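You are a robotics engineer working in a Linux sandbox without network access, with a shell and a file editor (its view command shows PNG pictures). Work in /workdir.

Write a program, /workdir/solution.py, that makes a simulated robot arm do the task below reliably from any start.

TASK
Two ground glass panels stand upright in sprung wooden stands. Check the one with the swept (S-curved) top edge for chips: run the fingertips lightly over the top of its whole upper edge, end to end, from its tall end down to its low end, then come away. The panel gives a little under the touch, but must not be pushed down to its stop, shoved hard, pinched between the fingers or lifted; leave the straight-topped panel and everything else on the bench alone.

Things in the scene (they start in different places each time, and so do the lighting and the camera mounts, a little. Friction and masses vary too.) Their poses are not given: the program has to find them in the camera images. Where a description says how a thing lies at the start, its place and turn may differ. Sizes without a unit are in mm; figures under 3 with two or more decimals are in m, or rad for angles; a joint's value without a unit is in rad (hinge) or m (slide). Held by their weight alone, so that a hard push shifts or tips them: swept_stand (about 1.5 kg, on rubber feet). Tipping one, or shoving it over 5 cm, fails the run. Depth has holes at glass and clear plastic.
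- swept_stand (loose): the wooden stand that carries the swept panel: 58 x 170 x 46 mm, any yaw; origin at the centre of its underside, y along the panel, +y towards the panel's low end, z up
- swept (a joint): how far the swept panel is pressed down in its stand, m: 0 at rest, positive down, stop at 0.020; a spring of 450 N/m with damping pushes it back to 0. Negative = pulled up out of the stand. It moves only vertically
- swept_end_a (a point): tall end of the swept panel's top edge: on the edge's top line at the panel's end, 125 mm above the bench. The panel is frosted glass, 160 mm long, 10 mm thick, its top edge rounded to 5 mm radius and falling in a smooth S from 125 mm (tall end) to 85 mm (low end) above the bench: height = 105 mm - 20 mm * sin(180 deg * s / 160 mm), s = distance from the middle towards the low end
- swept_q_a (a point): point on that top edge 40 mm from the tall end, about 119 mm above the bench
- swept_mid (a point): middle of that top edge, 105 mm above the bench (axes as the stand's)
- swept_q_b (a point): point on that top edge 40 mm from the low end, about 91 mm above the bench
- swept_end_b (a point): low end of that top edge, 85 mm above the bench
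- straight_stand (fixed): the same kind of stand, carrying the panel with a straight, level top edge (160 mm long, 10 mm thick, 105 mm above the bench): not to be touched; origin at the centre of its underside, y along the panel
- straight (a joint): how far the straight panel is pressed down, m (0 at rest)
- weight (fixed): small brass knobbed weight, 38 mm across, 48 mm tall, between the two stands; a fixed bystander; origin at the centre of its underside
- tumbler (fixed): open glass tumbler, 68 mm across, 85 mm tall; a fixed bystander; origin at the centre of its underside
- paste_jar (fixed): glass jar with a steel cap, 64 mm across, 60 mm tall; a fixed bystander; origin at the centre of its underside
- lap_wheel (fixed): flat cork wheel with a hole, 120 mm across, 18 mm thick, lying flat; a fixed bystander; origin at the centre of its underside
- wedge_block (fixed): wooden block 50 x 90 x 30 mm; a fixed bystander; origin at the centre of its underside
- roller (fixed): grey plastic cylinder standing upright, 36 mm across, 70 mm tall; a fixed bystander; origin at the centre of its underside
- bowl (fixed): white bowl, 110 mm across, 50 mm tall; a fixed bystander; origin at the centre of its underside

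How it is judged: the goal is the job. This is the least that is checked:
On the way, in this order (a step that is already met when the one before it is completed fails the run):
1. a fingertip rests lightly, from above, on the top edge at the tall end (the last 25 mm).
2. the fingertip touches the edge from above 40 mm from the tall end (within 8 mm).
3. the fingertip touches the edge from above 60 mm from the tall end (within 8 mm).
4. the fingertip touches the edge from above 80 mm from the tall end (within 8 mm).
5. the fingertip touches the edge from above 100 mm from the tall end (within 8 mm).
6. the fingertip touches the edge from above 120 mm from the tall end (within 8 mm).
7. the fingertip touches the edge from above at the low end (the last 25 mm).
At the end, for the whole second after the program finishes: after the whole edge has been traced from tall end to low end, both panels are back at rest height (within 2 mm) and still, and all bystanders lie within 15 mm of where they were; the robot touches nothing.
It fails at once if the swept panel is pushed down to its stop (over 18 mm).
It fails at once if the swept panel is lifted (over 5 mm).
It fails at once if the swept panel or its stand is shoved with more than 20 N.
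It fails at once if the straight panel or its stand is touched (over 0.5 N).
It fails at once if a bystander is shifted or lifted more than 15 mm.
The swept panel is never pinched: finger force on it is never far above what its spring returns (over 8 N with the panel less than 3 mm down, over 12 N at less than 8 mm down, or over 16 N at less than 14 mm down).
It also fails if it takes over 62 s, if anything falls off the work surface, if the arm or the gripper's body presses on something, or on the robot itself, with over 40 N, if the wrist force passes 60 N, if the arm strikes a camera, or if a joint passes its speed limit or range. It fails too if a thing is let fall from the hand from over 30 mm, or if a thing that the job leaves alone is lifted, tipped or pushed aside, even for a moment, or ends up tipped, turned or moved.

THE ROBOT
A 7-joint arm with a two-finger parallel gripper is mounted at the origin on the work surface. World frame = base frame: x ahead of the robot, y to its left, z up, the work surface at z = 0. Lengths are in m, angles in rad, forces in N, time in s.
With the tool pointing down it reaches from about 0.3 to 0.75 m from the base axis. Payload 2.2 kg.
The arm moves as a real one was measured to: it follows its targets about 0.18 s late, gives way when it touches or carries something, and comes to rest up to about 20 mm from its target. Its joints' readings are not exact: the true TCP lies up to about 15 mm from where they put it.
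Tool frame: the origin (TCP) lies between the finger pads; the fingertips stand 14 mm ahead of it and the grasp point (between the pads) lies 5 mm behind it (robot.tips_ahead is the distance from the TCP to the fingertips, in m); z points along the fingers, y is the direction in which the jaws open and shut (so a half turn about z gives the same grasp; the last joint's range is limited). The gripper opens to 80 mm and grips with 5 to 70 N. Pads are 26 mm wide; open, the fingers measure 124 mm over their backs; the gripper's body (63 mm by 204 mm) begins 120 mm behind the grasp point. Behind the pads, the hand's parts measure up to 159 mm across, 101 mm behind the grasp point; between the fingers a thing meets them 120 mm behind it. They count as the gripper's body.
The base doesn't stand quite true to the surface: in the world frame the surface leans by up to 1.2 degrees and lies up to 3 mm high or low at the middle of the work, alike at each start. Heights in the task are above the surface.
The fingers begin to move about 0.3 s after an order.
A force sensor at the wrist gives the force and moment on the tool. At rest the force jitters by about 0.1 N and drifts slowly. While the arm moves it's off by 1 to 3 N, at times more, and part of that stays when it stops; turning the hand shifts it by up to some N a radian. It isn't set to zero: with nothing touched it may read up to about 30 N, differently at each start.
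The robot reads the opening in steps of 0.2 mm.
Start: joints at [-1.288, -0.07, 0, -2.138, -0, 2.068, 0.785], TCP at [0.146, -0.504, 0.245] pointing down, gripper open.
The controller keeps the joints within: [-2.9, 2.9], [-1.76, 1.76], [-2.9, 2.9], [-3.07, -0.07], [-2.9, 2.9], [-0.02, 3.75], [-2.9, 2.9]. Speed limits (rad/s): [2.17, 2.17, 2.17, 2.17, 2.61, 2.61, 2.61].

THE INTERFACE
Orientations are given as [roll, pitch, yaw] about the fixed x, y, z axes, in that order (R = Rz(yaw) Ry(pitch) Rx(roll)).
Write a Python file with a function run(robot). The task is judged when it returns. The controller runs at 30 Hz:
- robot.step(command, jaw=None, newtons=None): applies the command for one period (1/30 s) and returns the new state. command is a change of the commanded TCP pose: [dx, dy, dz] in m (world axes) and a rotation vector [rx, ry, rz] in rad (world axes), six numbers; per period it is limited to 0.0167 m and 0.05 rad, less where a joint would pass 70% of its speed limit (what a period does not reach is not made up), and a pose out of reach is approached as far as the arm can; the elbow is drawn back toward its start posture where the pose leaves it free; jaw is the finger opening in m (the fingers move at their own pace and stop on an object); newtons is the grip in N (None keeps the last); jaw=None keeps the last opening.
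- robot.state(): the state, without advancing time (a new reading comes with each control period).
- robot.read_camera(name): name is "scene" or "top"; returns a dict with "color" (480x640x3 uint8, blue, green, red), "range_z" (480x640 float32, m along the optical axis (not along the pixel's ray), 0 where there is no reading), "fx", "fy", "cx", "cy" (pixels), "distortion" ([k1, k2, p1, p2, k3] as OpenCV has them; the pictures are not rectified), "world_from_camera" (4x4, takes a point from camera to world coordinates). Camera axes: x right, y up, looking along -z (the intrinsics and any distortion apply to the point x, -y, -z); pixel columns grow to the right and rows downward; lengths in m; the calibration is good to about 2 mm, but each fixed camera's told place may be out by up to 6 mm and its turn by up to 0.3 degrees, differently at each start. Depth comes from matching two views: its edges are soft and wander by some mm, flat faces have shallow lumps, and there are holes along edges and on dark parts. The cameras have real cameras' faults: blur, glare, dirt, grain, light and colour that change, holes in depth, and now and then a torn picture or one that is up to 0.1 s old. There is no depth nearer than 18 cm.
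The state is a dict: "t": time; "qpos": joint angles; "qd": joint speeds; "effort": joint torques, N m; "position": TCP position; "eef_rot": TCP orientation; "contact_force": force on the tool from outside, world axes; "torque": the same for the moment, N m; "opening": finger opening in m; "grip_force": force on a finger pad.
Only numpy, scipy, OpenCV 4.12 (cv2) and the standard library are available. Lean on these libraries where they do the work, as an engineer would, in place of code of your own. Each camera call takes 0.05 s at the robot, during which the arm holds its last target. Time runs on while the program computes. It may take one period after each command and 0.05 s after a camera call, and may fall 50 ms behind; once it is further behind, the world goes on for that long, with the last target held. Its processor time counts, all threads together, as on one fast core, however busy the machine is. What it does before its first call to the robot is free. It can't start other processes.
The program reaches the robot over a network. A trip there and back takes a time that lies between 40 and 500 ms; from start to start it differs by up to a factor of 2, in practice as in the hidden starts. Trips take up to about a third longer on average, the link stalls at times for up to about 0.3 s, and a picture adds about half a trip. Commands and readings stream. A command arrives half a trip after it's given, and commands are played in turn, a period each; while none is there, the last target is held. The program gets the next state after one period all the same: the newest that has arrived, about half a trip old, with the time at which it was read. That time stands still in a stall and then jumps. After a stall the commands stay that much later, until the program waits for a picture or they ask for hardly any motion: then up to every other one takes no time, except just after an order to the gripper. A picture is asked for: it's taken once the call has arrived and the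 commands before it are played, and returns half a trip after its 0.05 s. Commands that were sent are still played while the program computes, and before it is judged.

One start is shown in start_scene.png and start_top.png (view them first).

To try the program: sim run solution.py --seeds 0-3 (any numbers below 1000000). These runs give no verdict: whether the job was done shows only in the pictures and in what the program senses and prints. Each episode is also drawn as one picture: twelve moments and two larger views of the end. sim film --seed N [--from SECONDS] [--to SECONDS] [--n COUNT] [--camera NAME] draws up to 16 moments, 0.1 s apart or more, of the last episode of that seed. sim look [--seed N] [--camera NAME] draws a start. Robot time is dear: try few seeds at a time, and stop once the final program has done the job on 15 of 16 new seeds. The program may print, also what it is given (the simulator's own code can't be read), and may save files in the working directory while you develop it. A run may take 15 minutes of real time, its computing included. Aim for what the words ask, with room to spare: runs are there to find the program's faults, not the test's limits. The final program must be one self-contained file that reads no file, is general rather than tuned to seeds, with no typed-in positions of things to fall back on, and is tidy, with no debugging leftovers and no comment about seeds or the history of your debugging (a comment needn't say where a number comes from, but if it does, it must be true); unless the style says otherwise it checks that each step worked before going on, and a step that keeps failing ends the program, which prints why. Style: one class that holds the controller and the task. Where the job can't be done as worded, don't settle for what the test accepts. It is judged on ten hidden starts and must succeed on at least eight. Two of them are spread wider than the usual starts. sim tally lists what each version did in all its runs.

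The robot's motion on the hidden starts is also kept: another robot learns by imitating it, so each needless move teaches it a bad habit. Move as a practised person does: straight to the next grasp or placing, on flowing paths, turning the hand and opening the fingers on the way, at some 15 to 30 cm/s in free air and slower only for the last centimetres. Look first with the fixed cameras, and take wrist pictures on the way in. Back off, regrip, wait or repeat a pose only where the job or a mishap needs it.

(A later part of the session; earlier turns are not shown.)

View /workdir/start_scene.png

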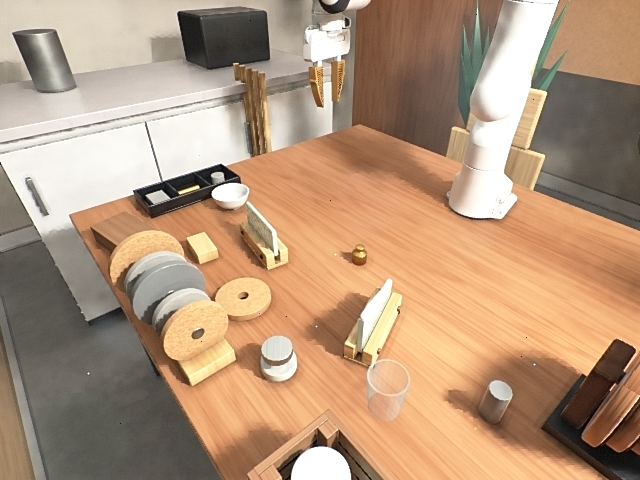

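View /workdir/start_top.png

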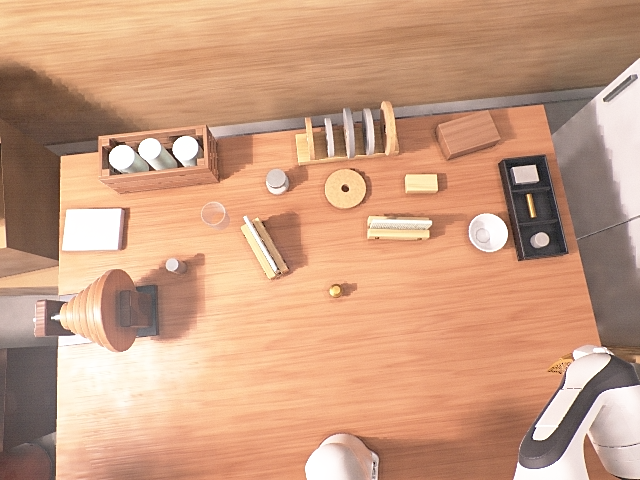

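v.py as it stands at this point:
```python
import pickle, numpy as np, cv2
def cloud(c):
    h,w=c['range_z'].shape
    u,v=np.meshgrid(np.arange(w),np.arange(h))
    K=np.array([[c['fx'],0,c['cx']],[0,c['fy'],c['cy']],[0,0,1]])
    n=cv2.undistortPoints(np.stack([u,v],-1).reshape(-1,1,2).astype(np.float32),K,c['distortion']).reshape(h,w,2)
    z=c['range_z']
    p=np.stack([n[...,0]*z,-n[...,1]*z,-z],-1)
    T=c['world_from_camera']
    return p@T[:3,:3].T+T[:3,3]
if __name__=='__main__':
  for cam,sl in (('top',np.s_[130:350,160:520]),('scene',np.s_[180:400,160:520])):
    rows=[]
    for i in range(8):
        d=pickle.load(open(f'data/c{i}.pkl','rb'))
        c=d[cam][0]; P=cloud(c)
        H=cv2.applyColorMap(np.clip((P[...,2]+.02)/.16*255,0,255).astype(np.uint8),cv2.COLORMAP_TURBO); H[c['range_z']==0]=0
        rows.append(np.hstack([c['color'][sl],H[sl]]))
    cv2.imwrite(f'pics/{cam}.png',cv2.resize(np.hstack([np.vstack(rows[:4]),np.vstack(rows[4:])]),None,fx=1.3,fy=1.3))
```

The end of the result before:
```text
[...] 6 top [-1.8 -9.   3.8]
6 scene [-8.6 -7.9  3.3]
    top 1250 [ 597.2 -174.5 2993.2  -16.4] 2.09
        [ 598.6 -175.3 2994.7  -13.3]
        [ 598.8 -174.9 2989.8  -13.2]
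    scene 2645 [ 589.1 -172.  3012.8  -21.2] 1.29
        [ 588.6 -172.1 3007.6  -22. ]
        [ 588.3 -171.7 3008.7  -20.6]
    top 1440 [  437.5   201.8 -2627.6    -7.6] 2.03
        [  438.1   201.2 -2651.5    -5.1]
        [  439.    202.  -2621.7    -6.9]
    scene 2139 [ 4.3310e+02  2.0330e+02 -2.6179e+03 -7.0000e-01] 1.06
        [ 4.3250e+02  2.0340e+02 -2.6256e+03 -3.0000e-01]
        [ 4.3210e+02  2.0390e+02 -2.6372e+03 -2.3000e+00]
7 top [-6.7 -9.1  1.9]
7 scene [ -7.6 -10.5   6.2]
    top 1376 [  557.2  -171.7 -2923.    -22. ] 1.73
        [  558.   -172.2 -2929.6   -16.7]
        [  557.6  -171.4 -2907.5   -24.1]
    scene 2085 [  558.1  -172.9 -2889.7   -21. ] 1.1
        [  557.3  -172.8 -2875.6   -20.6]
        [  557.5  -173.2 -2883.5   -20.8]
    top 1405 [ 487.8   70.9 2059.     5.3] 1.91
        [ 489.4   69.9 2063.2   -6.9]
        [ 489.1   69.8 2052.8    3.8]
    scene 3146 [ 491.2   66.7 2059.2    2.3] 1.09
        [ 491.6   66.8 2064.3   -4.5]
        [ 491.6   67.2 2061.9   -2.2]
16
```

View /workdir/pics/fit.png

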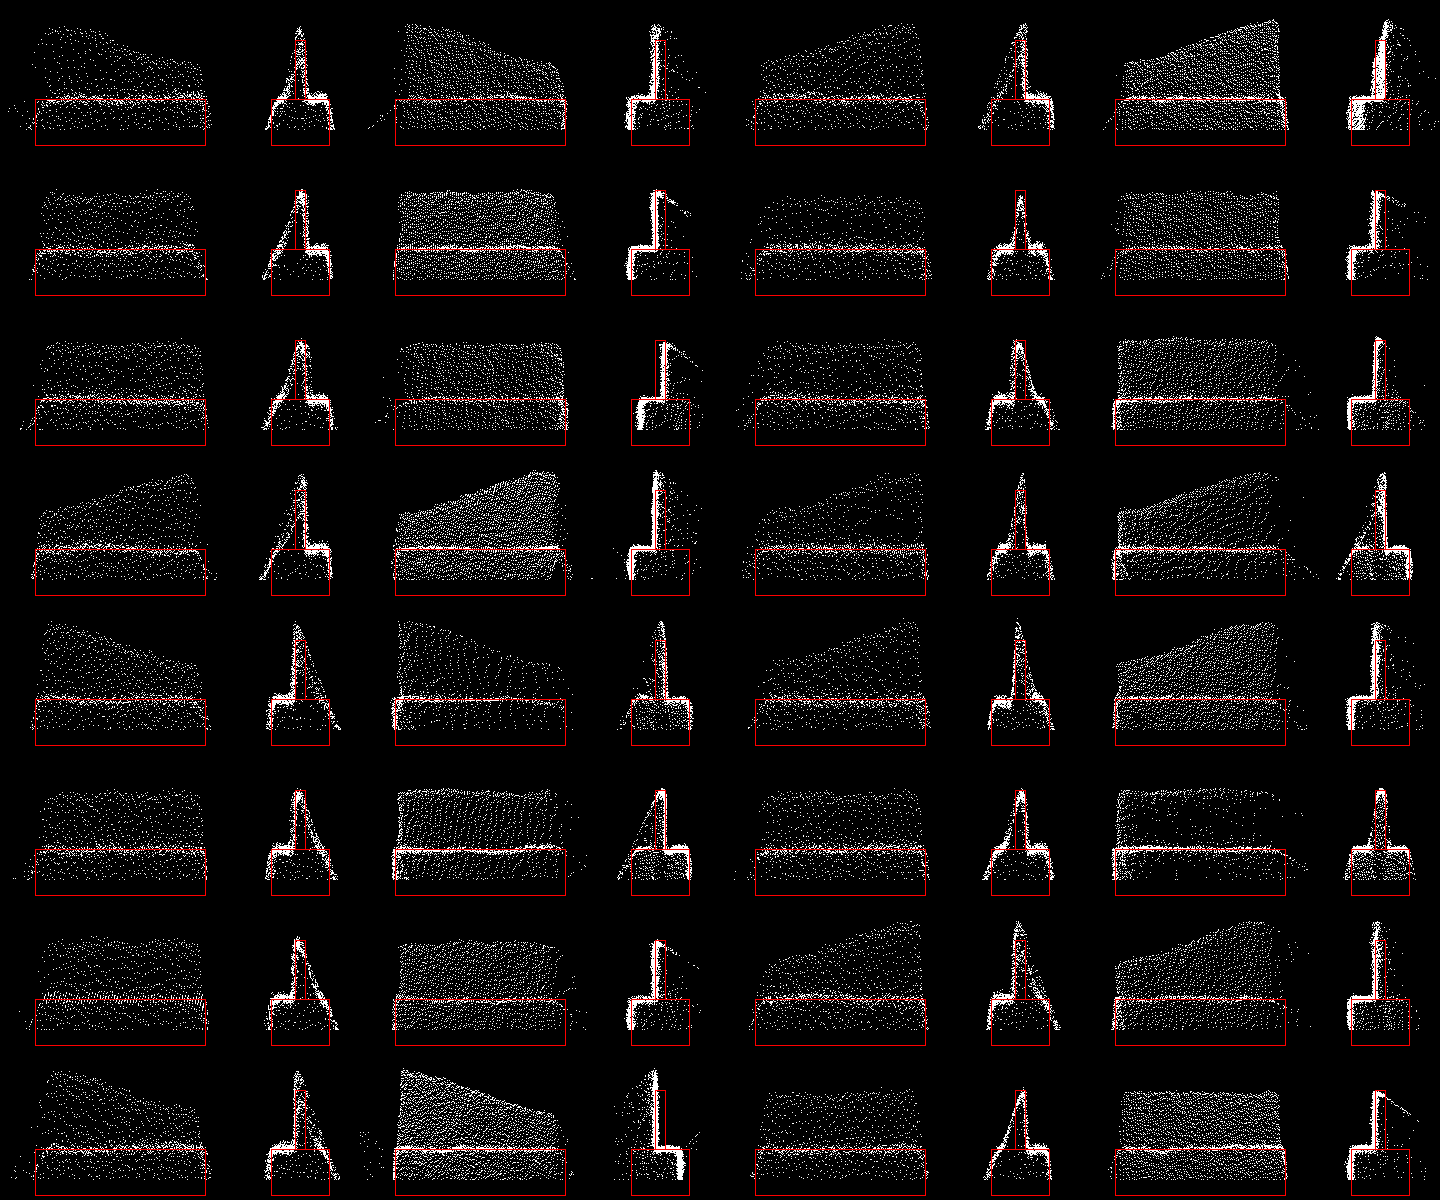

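```bash
cd /workdir; mkdir -p hand; cat > ex1.py <<'E'
import pickle, os, numpy as np
from scipy.spatial.transform import Rotation as Ro
def run(robot):
    s=robot.state(); log=[]; pics=[]
    C={'p':np.array([0.146,-0.504,0.245]),'y':-1.288}
    C['p']=s['position'].copy()
    def go(p,y,T,hold=0):
        p0,y0=C['p'].copy(),C['y'];n=int(T*30)
        for i in range(1,n+1+hold):
            u=min(i/n,1);u=u**3*(10-15*u+6*u*u)
            q=p0+(np.array(p)-p0)*u;yy=y0+(y-y0)*u
            st=robot.step(np.r_[q-C['p'],0,0,yy-C['y']],jaw=0.0,newtons=10)
            C['p'],C['y']=q,yy;log.append((q,yy,st))
    def pic():
        pics.append((robot.read_camera('scene'),robot.read_camera('top'),robot.state()))
    pic()
    go([.5,-.2,.2],-1.2,2.2,30);pic()
    go([.55,-.05,.17],-1.2,4,20);pic()
    go([.62,.25,.3],-.85,2,20);pic()
    go([.62,.25,.3],0,1.2,15);pic()
    go([.62,.25,.3],.72,1.2,15);pic()
    go([.55,.2,.19],1.4,1.2,15);pic()
    go([.55,.2,.17],1.4,2,15)
    go([.45,.1,.17],1.4,4,15);pic()
    pickle.dump((log,pics),open(f'hand/h{int(abs(s["contact_force"][0])*1000)}.pkl','wb'))
E
sim run ex1.py --seeds 0-1; ls hand pics
```

```text
seed 0: ran (29.64 s)
  peaks (forces smoothed over 0.04 s; joint_speed as a share of its limit): {'wrist_N': 1.03, 'joint_speed': 0.48}
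seed 1: ran (27.91 s, 0.06 s of it while the program computed)
  peaks (forces smoothed over 0.04 s; joint_speed as a share of its limit): {'wrist_N': 1.02, 'joint_speed': 0.48}
seed 0 drawn, picture: /workdir/pics/film_10_0.png
seed 1 drawn, picture: /workdir/pics/film_10_1.png
2 run
hand:
h1017.pkl
h3501.pkl

pics:
film_10_0.png
film_10_1.png
fit.png
scene.png
top.png
```

```bash
cd /workdir; cat > plot.py <<'E'
import numpy as np, cv2
COL=[(0,0,220),(0,150,0),(220,0,0),(0,140,220),(160,0,160),(0,0,0)]
def panel(t,Y,title,W=1400,H=220,lim=None):
    Y=np.asarray(Y,float).reshape(len(t),-1);im=np.full((H,W,3),255,np.uint8)
    lo,hi=lim or (np.nanmin(Y),np.nanmax(Y));hi+=1e-9
    X=lambda a:50+(a-t[0])/(t[-1]-t[0])*(W-60);Z=lambda a:H-15-(a-lo)/(hi-lo)*(H-30)
    st=10**np.floor(np.log10(hi-lo));st=st/5 if (hi-lo)/st<2 else st/2 if (hi-lo)/st<4 else st
    for v in np.arange(np.ceil(lo/st)*st,hi,st):
        cv2.line(im,(50,int(Z(v))),(W,int(Z(v))),(220,)*3);cv2.putText(im,f'{v:.3g}' if abs(v)>1e-9 else '0',(0,int(Z(v))+4),0,.4,(0,0,0))
    for v in np.arange(np.ceil(t[0]),t[-1]):
        cv2.line(im,(int(X(v)),0),(int(X(v)),H),(220,)*3);cv2.putText(im,f'{v:.0f}',(int(X(v)),H-2),0,.4,(0,0,0))
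    for k in range(Y.shape[1]):cv2.polylines(im,[np.c_[X(np.asarray(t)),Z(np.nan_to_num(Y[:,k]))].astype(np.int32)],False,COL[k],1,16)
    cv2.putText(im,title,(60,12),0,.45,(0,0,0));return im
E
cat > a1.py <<'E'
import pickle,glob,numpy as np,cv2
from plot import panel
from v import cloud
from scipy.spatial.transform import Rotation as Ro
ims=[];rows=[]
for f in sorted(glob.glob('hand/h*')):
    log,pics=pickle.load(open(f,'rb'))
    t=np.array([l[2]['t'] for l in log]);q=np.array([l[0] for l in log]);p=np.array([l[2]['position'] for l in log]);F=np.array([l[2]['contact_force'] for l in log])
    rv=np.array([(Ro.from_euler('xyz',l[2]['eef_rot'])*Ro.from_euler('xyz',[np.pi,0,l[1]]).inv()).as_rotvec() for l in log])
    ims+=[panel(t,(p-q)*1000,'err',lim=(-25,25)),panel(t,F-F[0],'F'),panel(t,rv*1000,'rot',H=150,lim=(-50,50))]
    row=[];row2=[]
    for sc,tp,s in pics:
      for c,r in((sc,row),(tp,row2)):
        T=np.linalg.inv(c['world_from_camera']);x=T[:3,:3]@s['position']+T[:3,3]
        u=int(c['cx']+c['fx']*x[0]/-x[2]);v=int(c['cy']-c['fy']*x[1]/-x[2])
        im=c['color'].copy();cv2.circle(im,(u,v),1,(0,255,0))
        r.append(cv2.resize(cv2.getRectSubPix(im,(90,130),(u,v-35)),None,fx=2.6,fy=2.6,interpolation=cv2.INTER_CUBIC))
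    rows+=[np.hstack(row),np.hstack(row2)]
cv2.imwrite('pics/a.png',np.vstack(ims));cv2.imwrite('pics/b.png',np.vstack(rows))
E
python3 a1.py
```

View /workdir/pics/a.png

View /workdir/pics/b.png

View /workdir/pics/film_10_0.png

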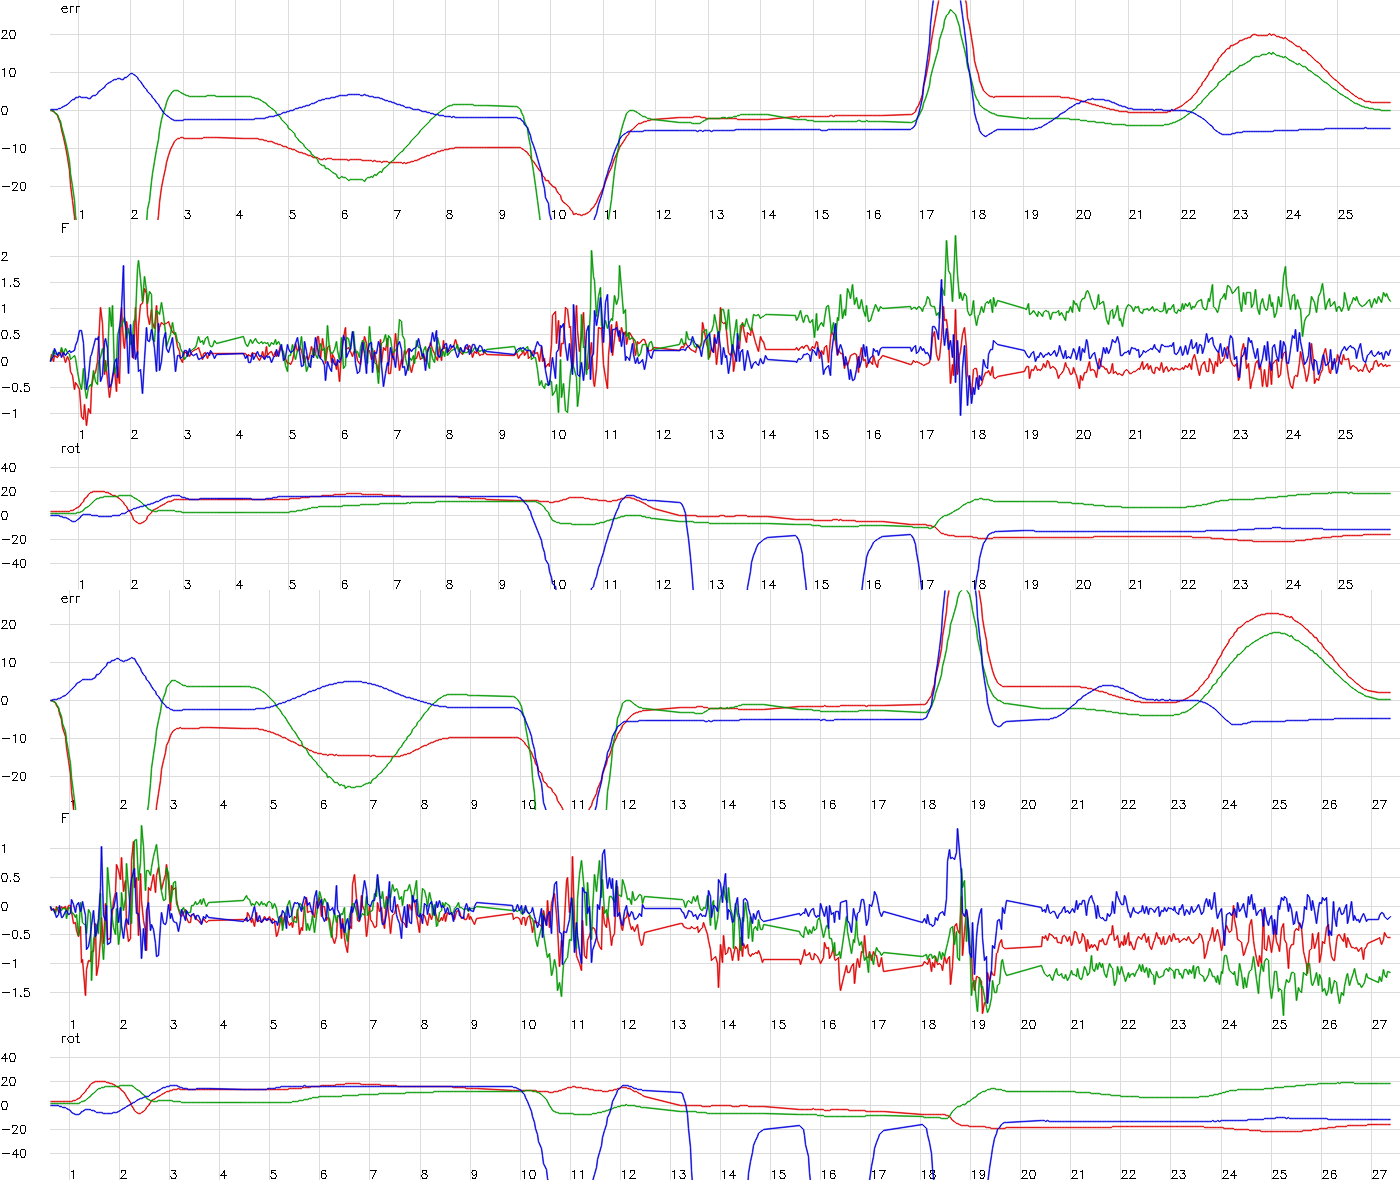

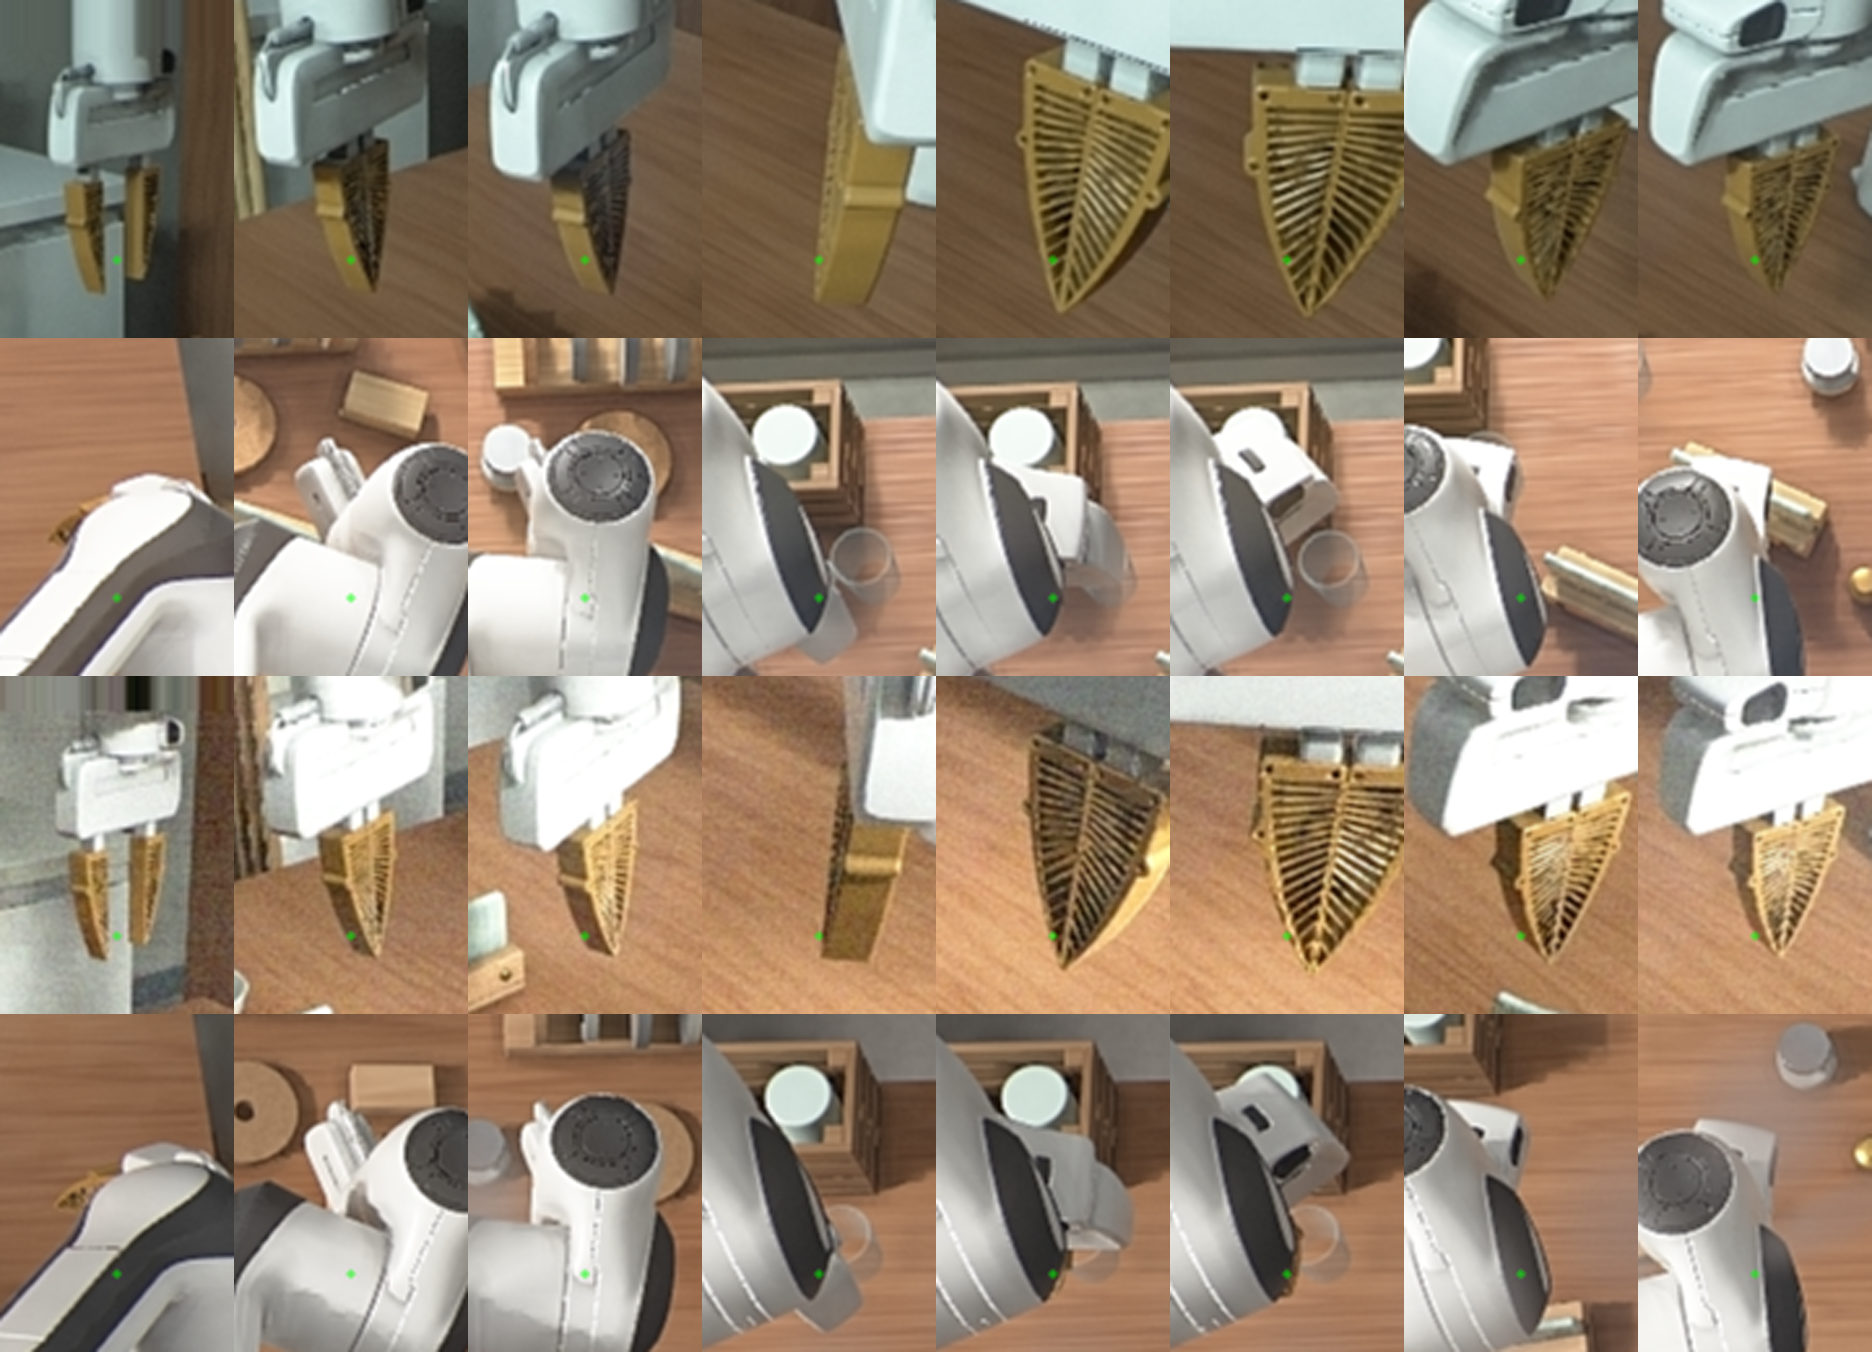

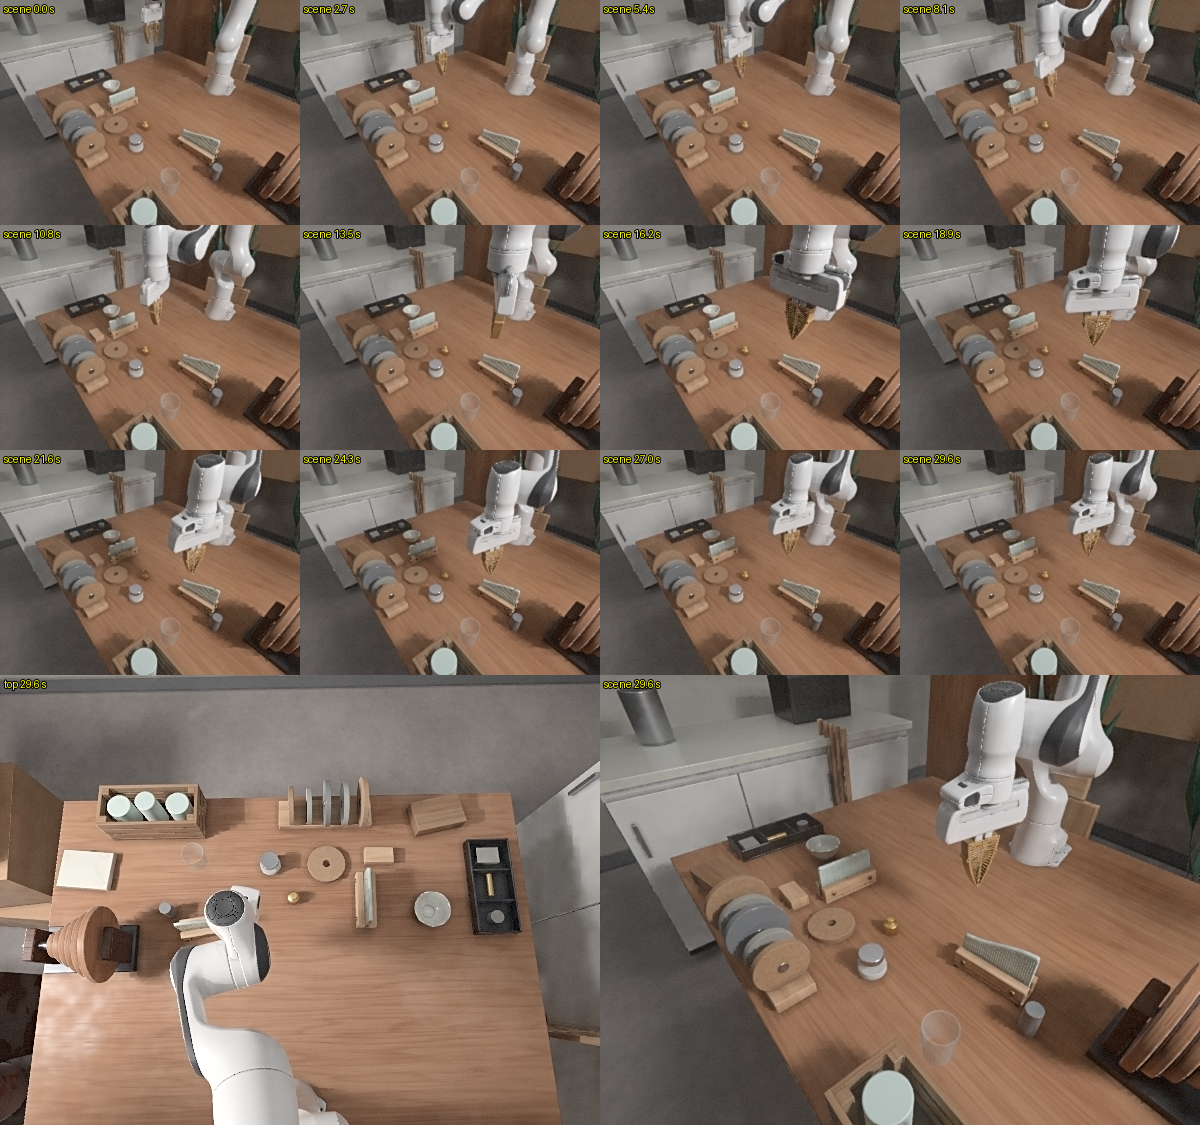

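```bash
cd /workdir; cat > a2.py <<'E'
import pickle,glob,numpy as np,cv2
from v import cloud
from scipy.spatial.transform import Rotation as Ro
rows=[]
for f in sorted(glob.glob('hand/h*')):
    log,pics=pickle.load(open(f,'rb'))
    R1=[];R2=[];R3=[]
    for sc,tp,s in pics[1:]:
        R=Ro.from_euler('xyz',s['eef_rot']).as_matrix()
        P=(cloud(sc)[sc['range_z']>0]-s['position'])@R
        P=P[(abs(P[:,0])<.06)&(abs(P[:,1])<.12)&(P[:,2]<.04)&(P[:,2]>-.17)]
        print(np.round((sc['world_from_camera'][:3,3]-s['position'])@R,2),s['opening'])
        def draw(P,a,b,H,o):
            im=np.zeros((H,260,3),np.uint8)
            for k in range(-200,200,10):
                cv2.line(im,(130+2*k,0),(130+2*k,H),(0,0,120) if k==0 else (50,50,50));cv2.line(im,(0,o+2*k),(260,o+2*k),(0,0,120) if k==0 else (50,50,50))
            u=(130+P[:,a]*2000).astype(int);v=(o+P[:,b]*2000).astype(int);k=(u>=0)&(u<260)&(v>=0)&(v<H)
            im[v[k],u[k]]=255;return im
        R1.append(draw(P,0,2,380,320));R2.append(draw(P,1,2,380,320))
    rows+=[np.hstack(R1),np.hstack(R2)]
cv2.imwrite('pics/a.png',np.vstack(rows))
E
python3 a2.py
```

View /workdir/pics/a.png

```text
[-0.43 -0.71 -0.38] 0.000474
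[-0.32 -0.6  -0.41] 0.000474
[ 0.08 -0.42 -0.29] 0.000474
[ 0.37 -0.22 -0.29] 0.000474
[ 0.42  0.07 -0.29] 0.000474
[ 0.34  0.37 -0.41] 0.000474
[ 0.45  0.45 -0.43] 0.000474
[-0.46 -0.71 -0.42] 0.000474
[-0.34 -0.61 -0.45] 0.000474
[ 0.07 -0.43 -0.33] 0.000474
[ 0.36 -0.25 -0.33] 0.000474
[ 0.43  0.06 -0.33] 0.000474
[ 0.36  0.37 -0.45] 0.000474
[ 0.47  0.44 -0.47] 0.000474
```

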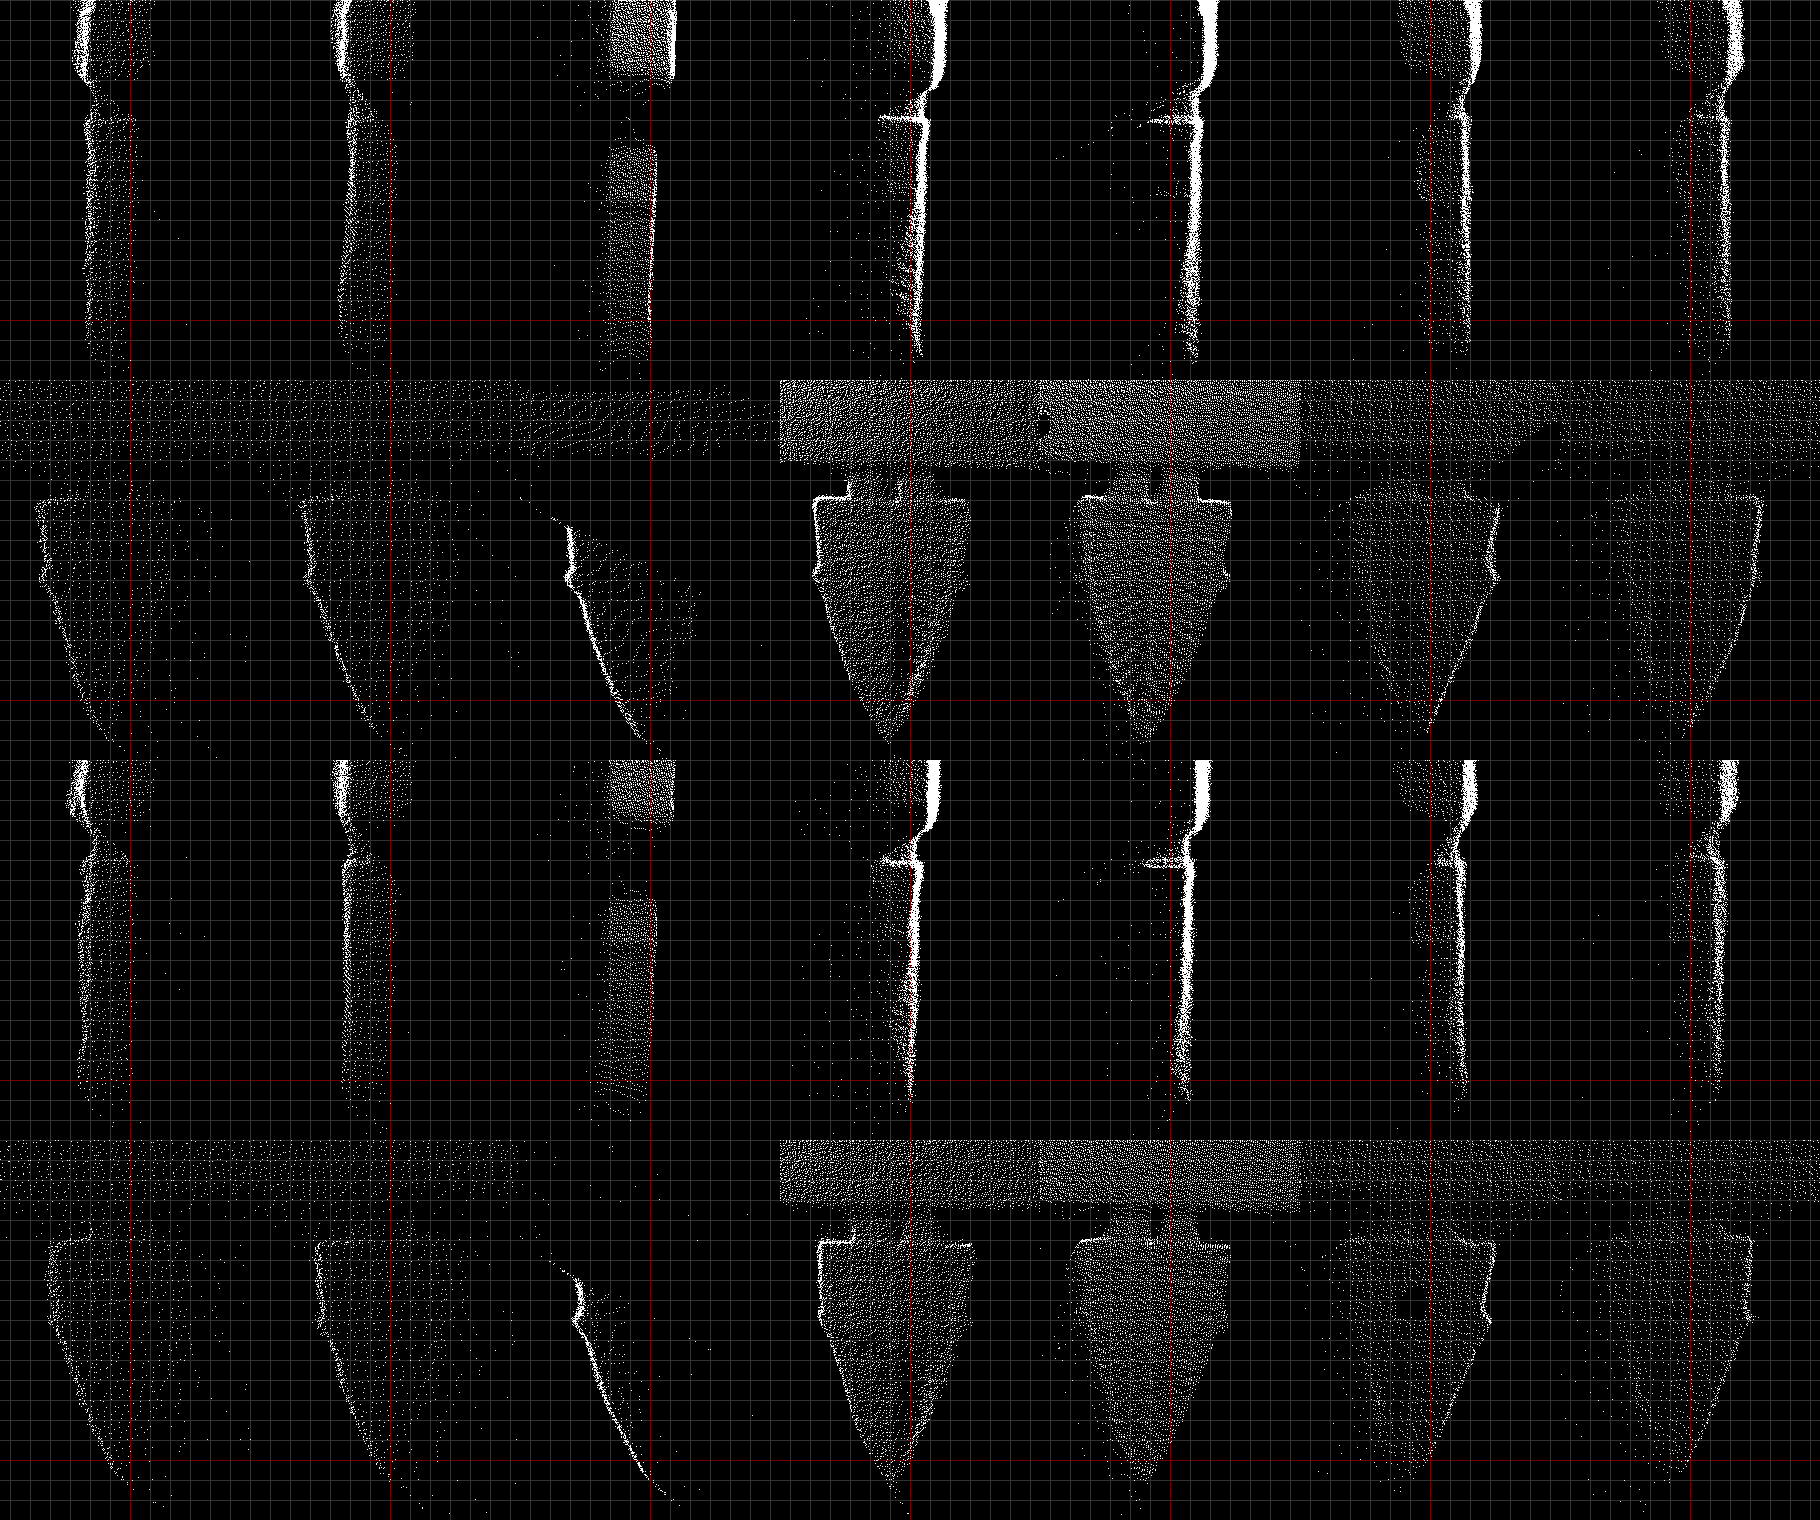

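```bash
cd /workdir; cat > a3.py <<'E'
import pickle,glob,numpy as np,cv2
from v import cloud
from scipy import ndimage
from scipy.optimize import least_squares
from scipy.spatial.transform import Rotation as Ro
D=[]
for f in sorted(glob.glob('hand/h*')):
    log,pics=pickle.load(open(f,'rb'))
    for sc,tp,s in pics[1:]:
        R=Ro.from_euler('xyz',s['eef_rot']).as_matrix();z=sc['range_z']
        ok=(z>0)&(ndimage.maximum_filter(z,3)-ndimage.minimum_filter(np.where(z>0,z,9),3)<.025)
        P=(cloud(sc)[ok]-s['position'])@R
        P=P[(abs(P[:,0])<.04)&(abs(P[:,1])<.06)&(P[:,2]<.04)&(P[:,2]>-.106)]
        D.append((P,R,(sc['world_from_camera'][:3,3]-s['position'])@R))
kn=np.array([0,.01,.025,.045,.065,.085,.12])
def sd(p,h,t):
    d=.014-p[:,2];hw=np.interp(d,kn,h);sl=(np.interp(d+.003,kn,h)-np.interp(d-.003,kn,h))/.006
    q=np.c_[abs(p[:,0])-t,(abs(p[:,1])-hw)/np.hypot(1,sl),np.maximum(-d,d-.12)]
    return np.linalg.norm(np.maximum(q,0),axis=1)+np.minimum(q.max(1),0)
def res(x):
    return np.concatenate([sd(P[::2]-x[8+3*i:11+3*i],x[:7],x[7]) for i,(P,R,c) in enumerate(D)])
o=[(-10,-8),(-10,-8),(-10,-3),(-6,-10),(0,-11),(7,-5),(7,-3)]*2
x0=np.r_[.002,.008,.015,.024,.03,.035,.039,.012,np.array([[a,b,5] for a,b in o]).ravel()/1000]
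r=least_squares(res,x0,loss='cauchy',f_scale=.0015,x_scale=.001,max_nfev=60)
print(np.round(r.x[:8]*1000,1),np.median(abs(r.fun)))
im=np.zeros((800,1000,3),np.uint8)
for i,(P,R,c) in enumerate(D):
    o=r.x[8+3*i:11+3*i];print(np.round(o*1000,1),np.round(R@o*1000,1));p=P-o
    k=abs(p[:,0])<.009;im[(680+p[k,2]*5000).astype(int).clip(0,799),(300+p[k,1]*5000).astype(int).clip(0,999)]=255
    im[(680+p[:,2]*5000).astype(int).clip(0,799),(800+p[:,0]*5000).astype(int).clip(0,999)]=255
for sg in(1,-1):cv2.polylines(im,[np.c_[300+sg*r.x[:7]*5000,680+(.014-kn)*5000].astype(np.int32)],False,(0,0,255))
cv2.imwrite('pics/a.png',im)
d=pickle.load(open('data/c0.pkl','rb'));P=cloud(d['top'][0]).reshape(-1,3);P=P[(P[:,2]>.14)&(P[:,2]<.8)&(P[:,0]>.22)&(P[:,1]>-.42)]
H={}
for p in P:k=(round(p[0]/.05)*5,round(p[1]/.05)*5);H[k]=max(H.get(k,0),int(p[2]*100))
print(sorted(H.items()))
E
python3 a3.py
```

View /workdir/pics/a.png

```text
[ 2.2  6.7 14.3 23.6 30.5 36.8 38.  12.3] 0.0009981232384898954
[-8.1 -6.9  6. ] [ 3.4 10.2 -5.9]
[-7.7 -4.1  5. ] [ 0.8  8.8 -4.9]
[-11.   -2.4   8.5] [-5.5  9.8 -8.6]
[ -6.4 -10.4   4.3] [-6.2 10.5 -4.4]
[ 0.4 -9.   4.8] [-5.5  7.1 -4.9]
[ 5.8 -4.8  3.5] [-3.7  6.5 -3.6]
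[ 5.3 -3.1  3.9] [-2.1  5.7 -3.9]
[-10.4  -0.7   1.4] [-3.3  9.9 -1.2]
[-9.5  2.6  0.8] [-6.   7.8 -0.6]
[-10.7   1.7   0.9] [-8.4  6.8 -1. ]
[-9.7 -8.3 -5.5] [-9.6  8.5  5.4]
[-3.5 -9.7  0.4] [-8.9  5.2 -0.5]
[ 3.2 -9.1 -1.9] [-8.3  4.8  1.9]
[ 2.3 -8.5 -2.7] [-7.9  3.8  2.8]
[((20, -40), 59), ((20, -35), 60), ((25, -40), 59), ((25, -35), 59), ((35, 50), 18), ((35, 55), 18), ((40, 45), 14), ((40, 50), 22), ((40, 55), 21), ((40, 60), 18), ((40, 65), 14), ((40, 70), 14), ((45, 45), 14), ((45, 50), 22), ((45, 55), 22), ((45, 60), 18), ((45, 65), 15), ((45, 70), 15), ((50, 45), 14), ((50, 50), 22), ((50, 55), 21), ((50, 60), 18), ((50, 65), 15), ((50, 70), 14), ((55, 50), 18), ((55, 55), 17), ((80, -25), 15), ((85, -25), 17), ((85, -20), 15), ((85, -15), 15), ((85, -10), 16), ((85, 40), 14), ((85, 45), 14), ((90, -25), 17), ((90, -20), 15), ((90, -15), 15), ((90, -10), 16), ((90, 40), 14), ((90, 45), 14), ((95, -25), 15)]
```

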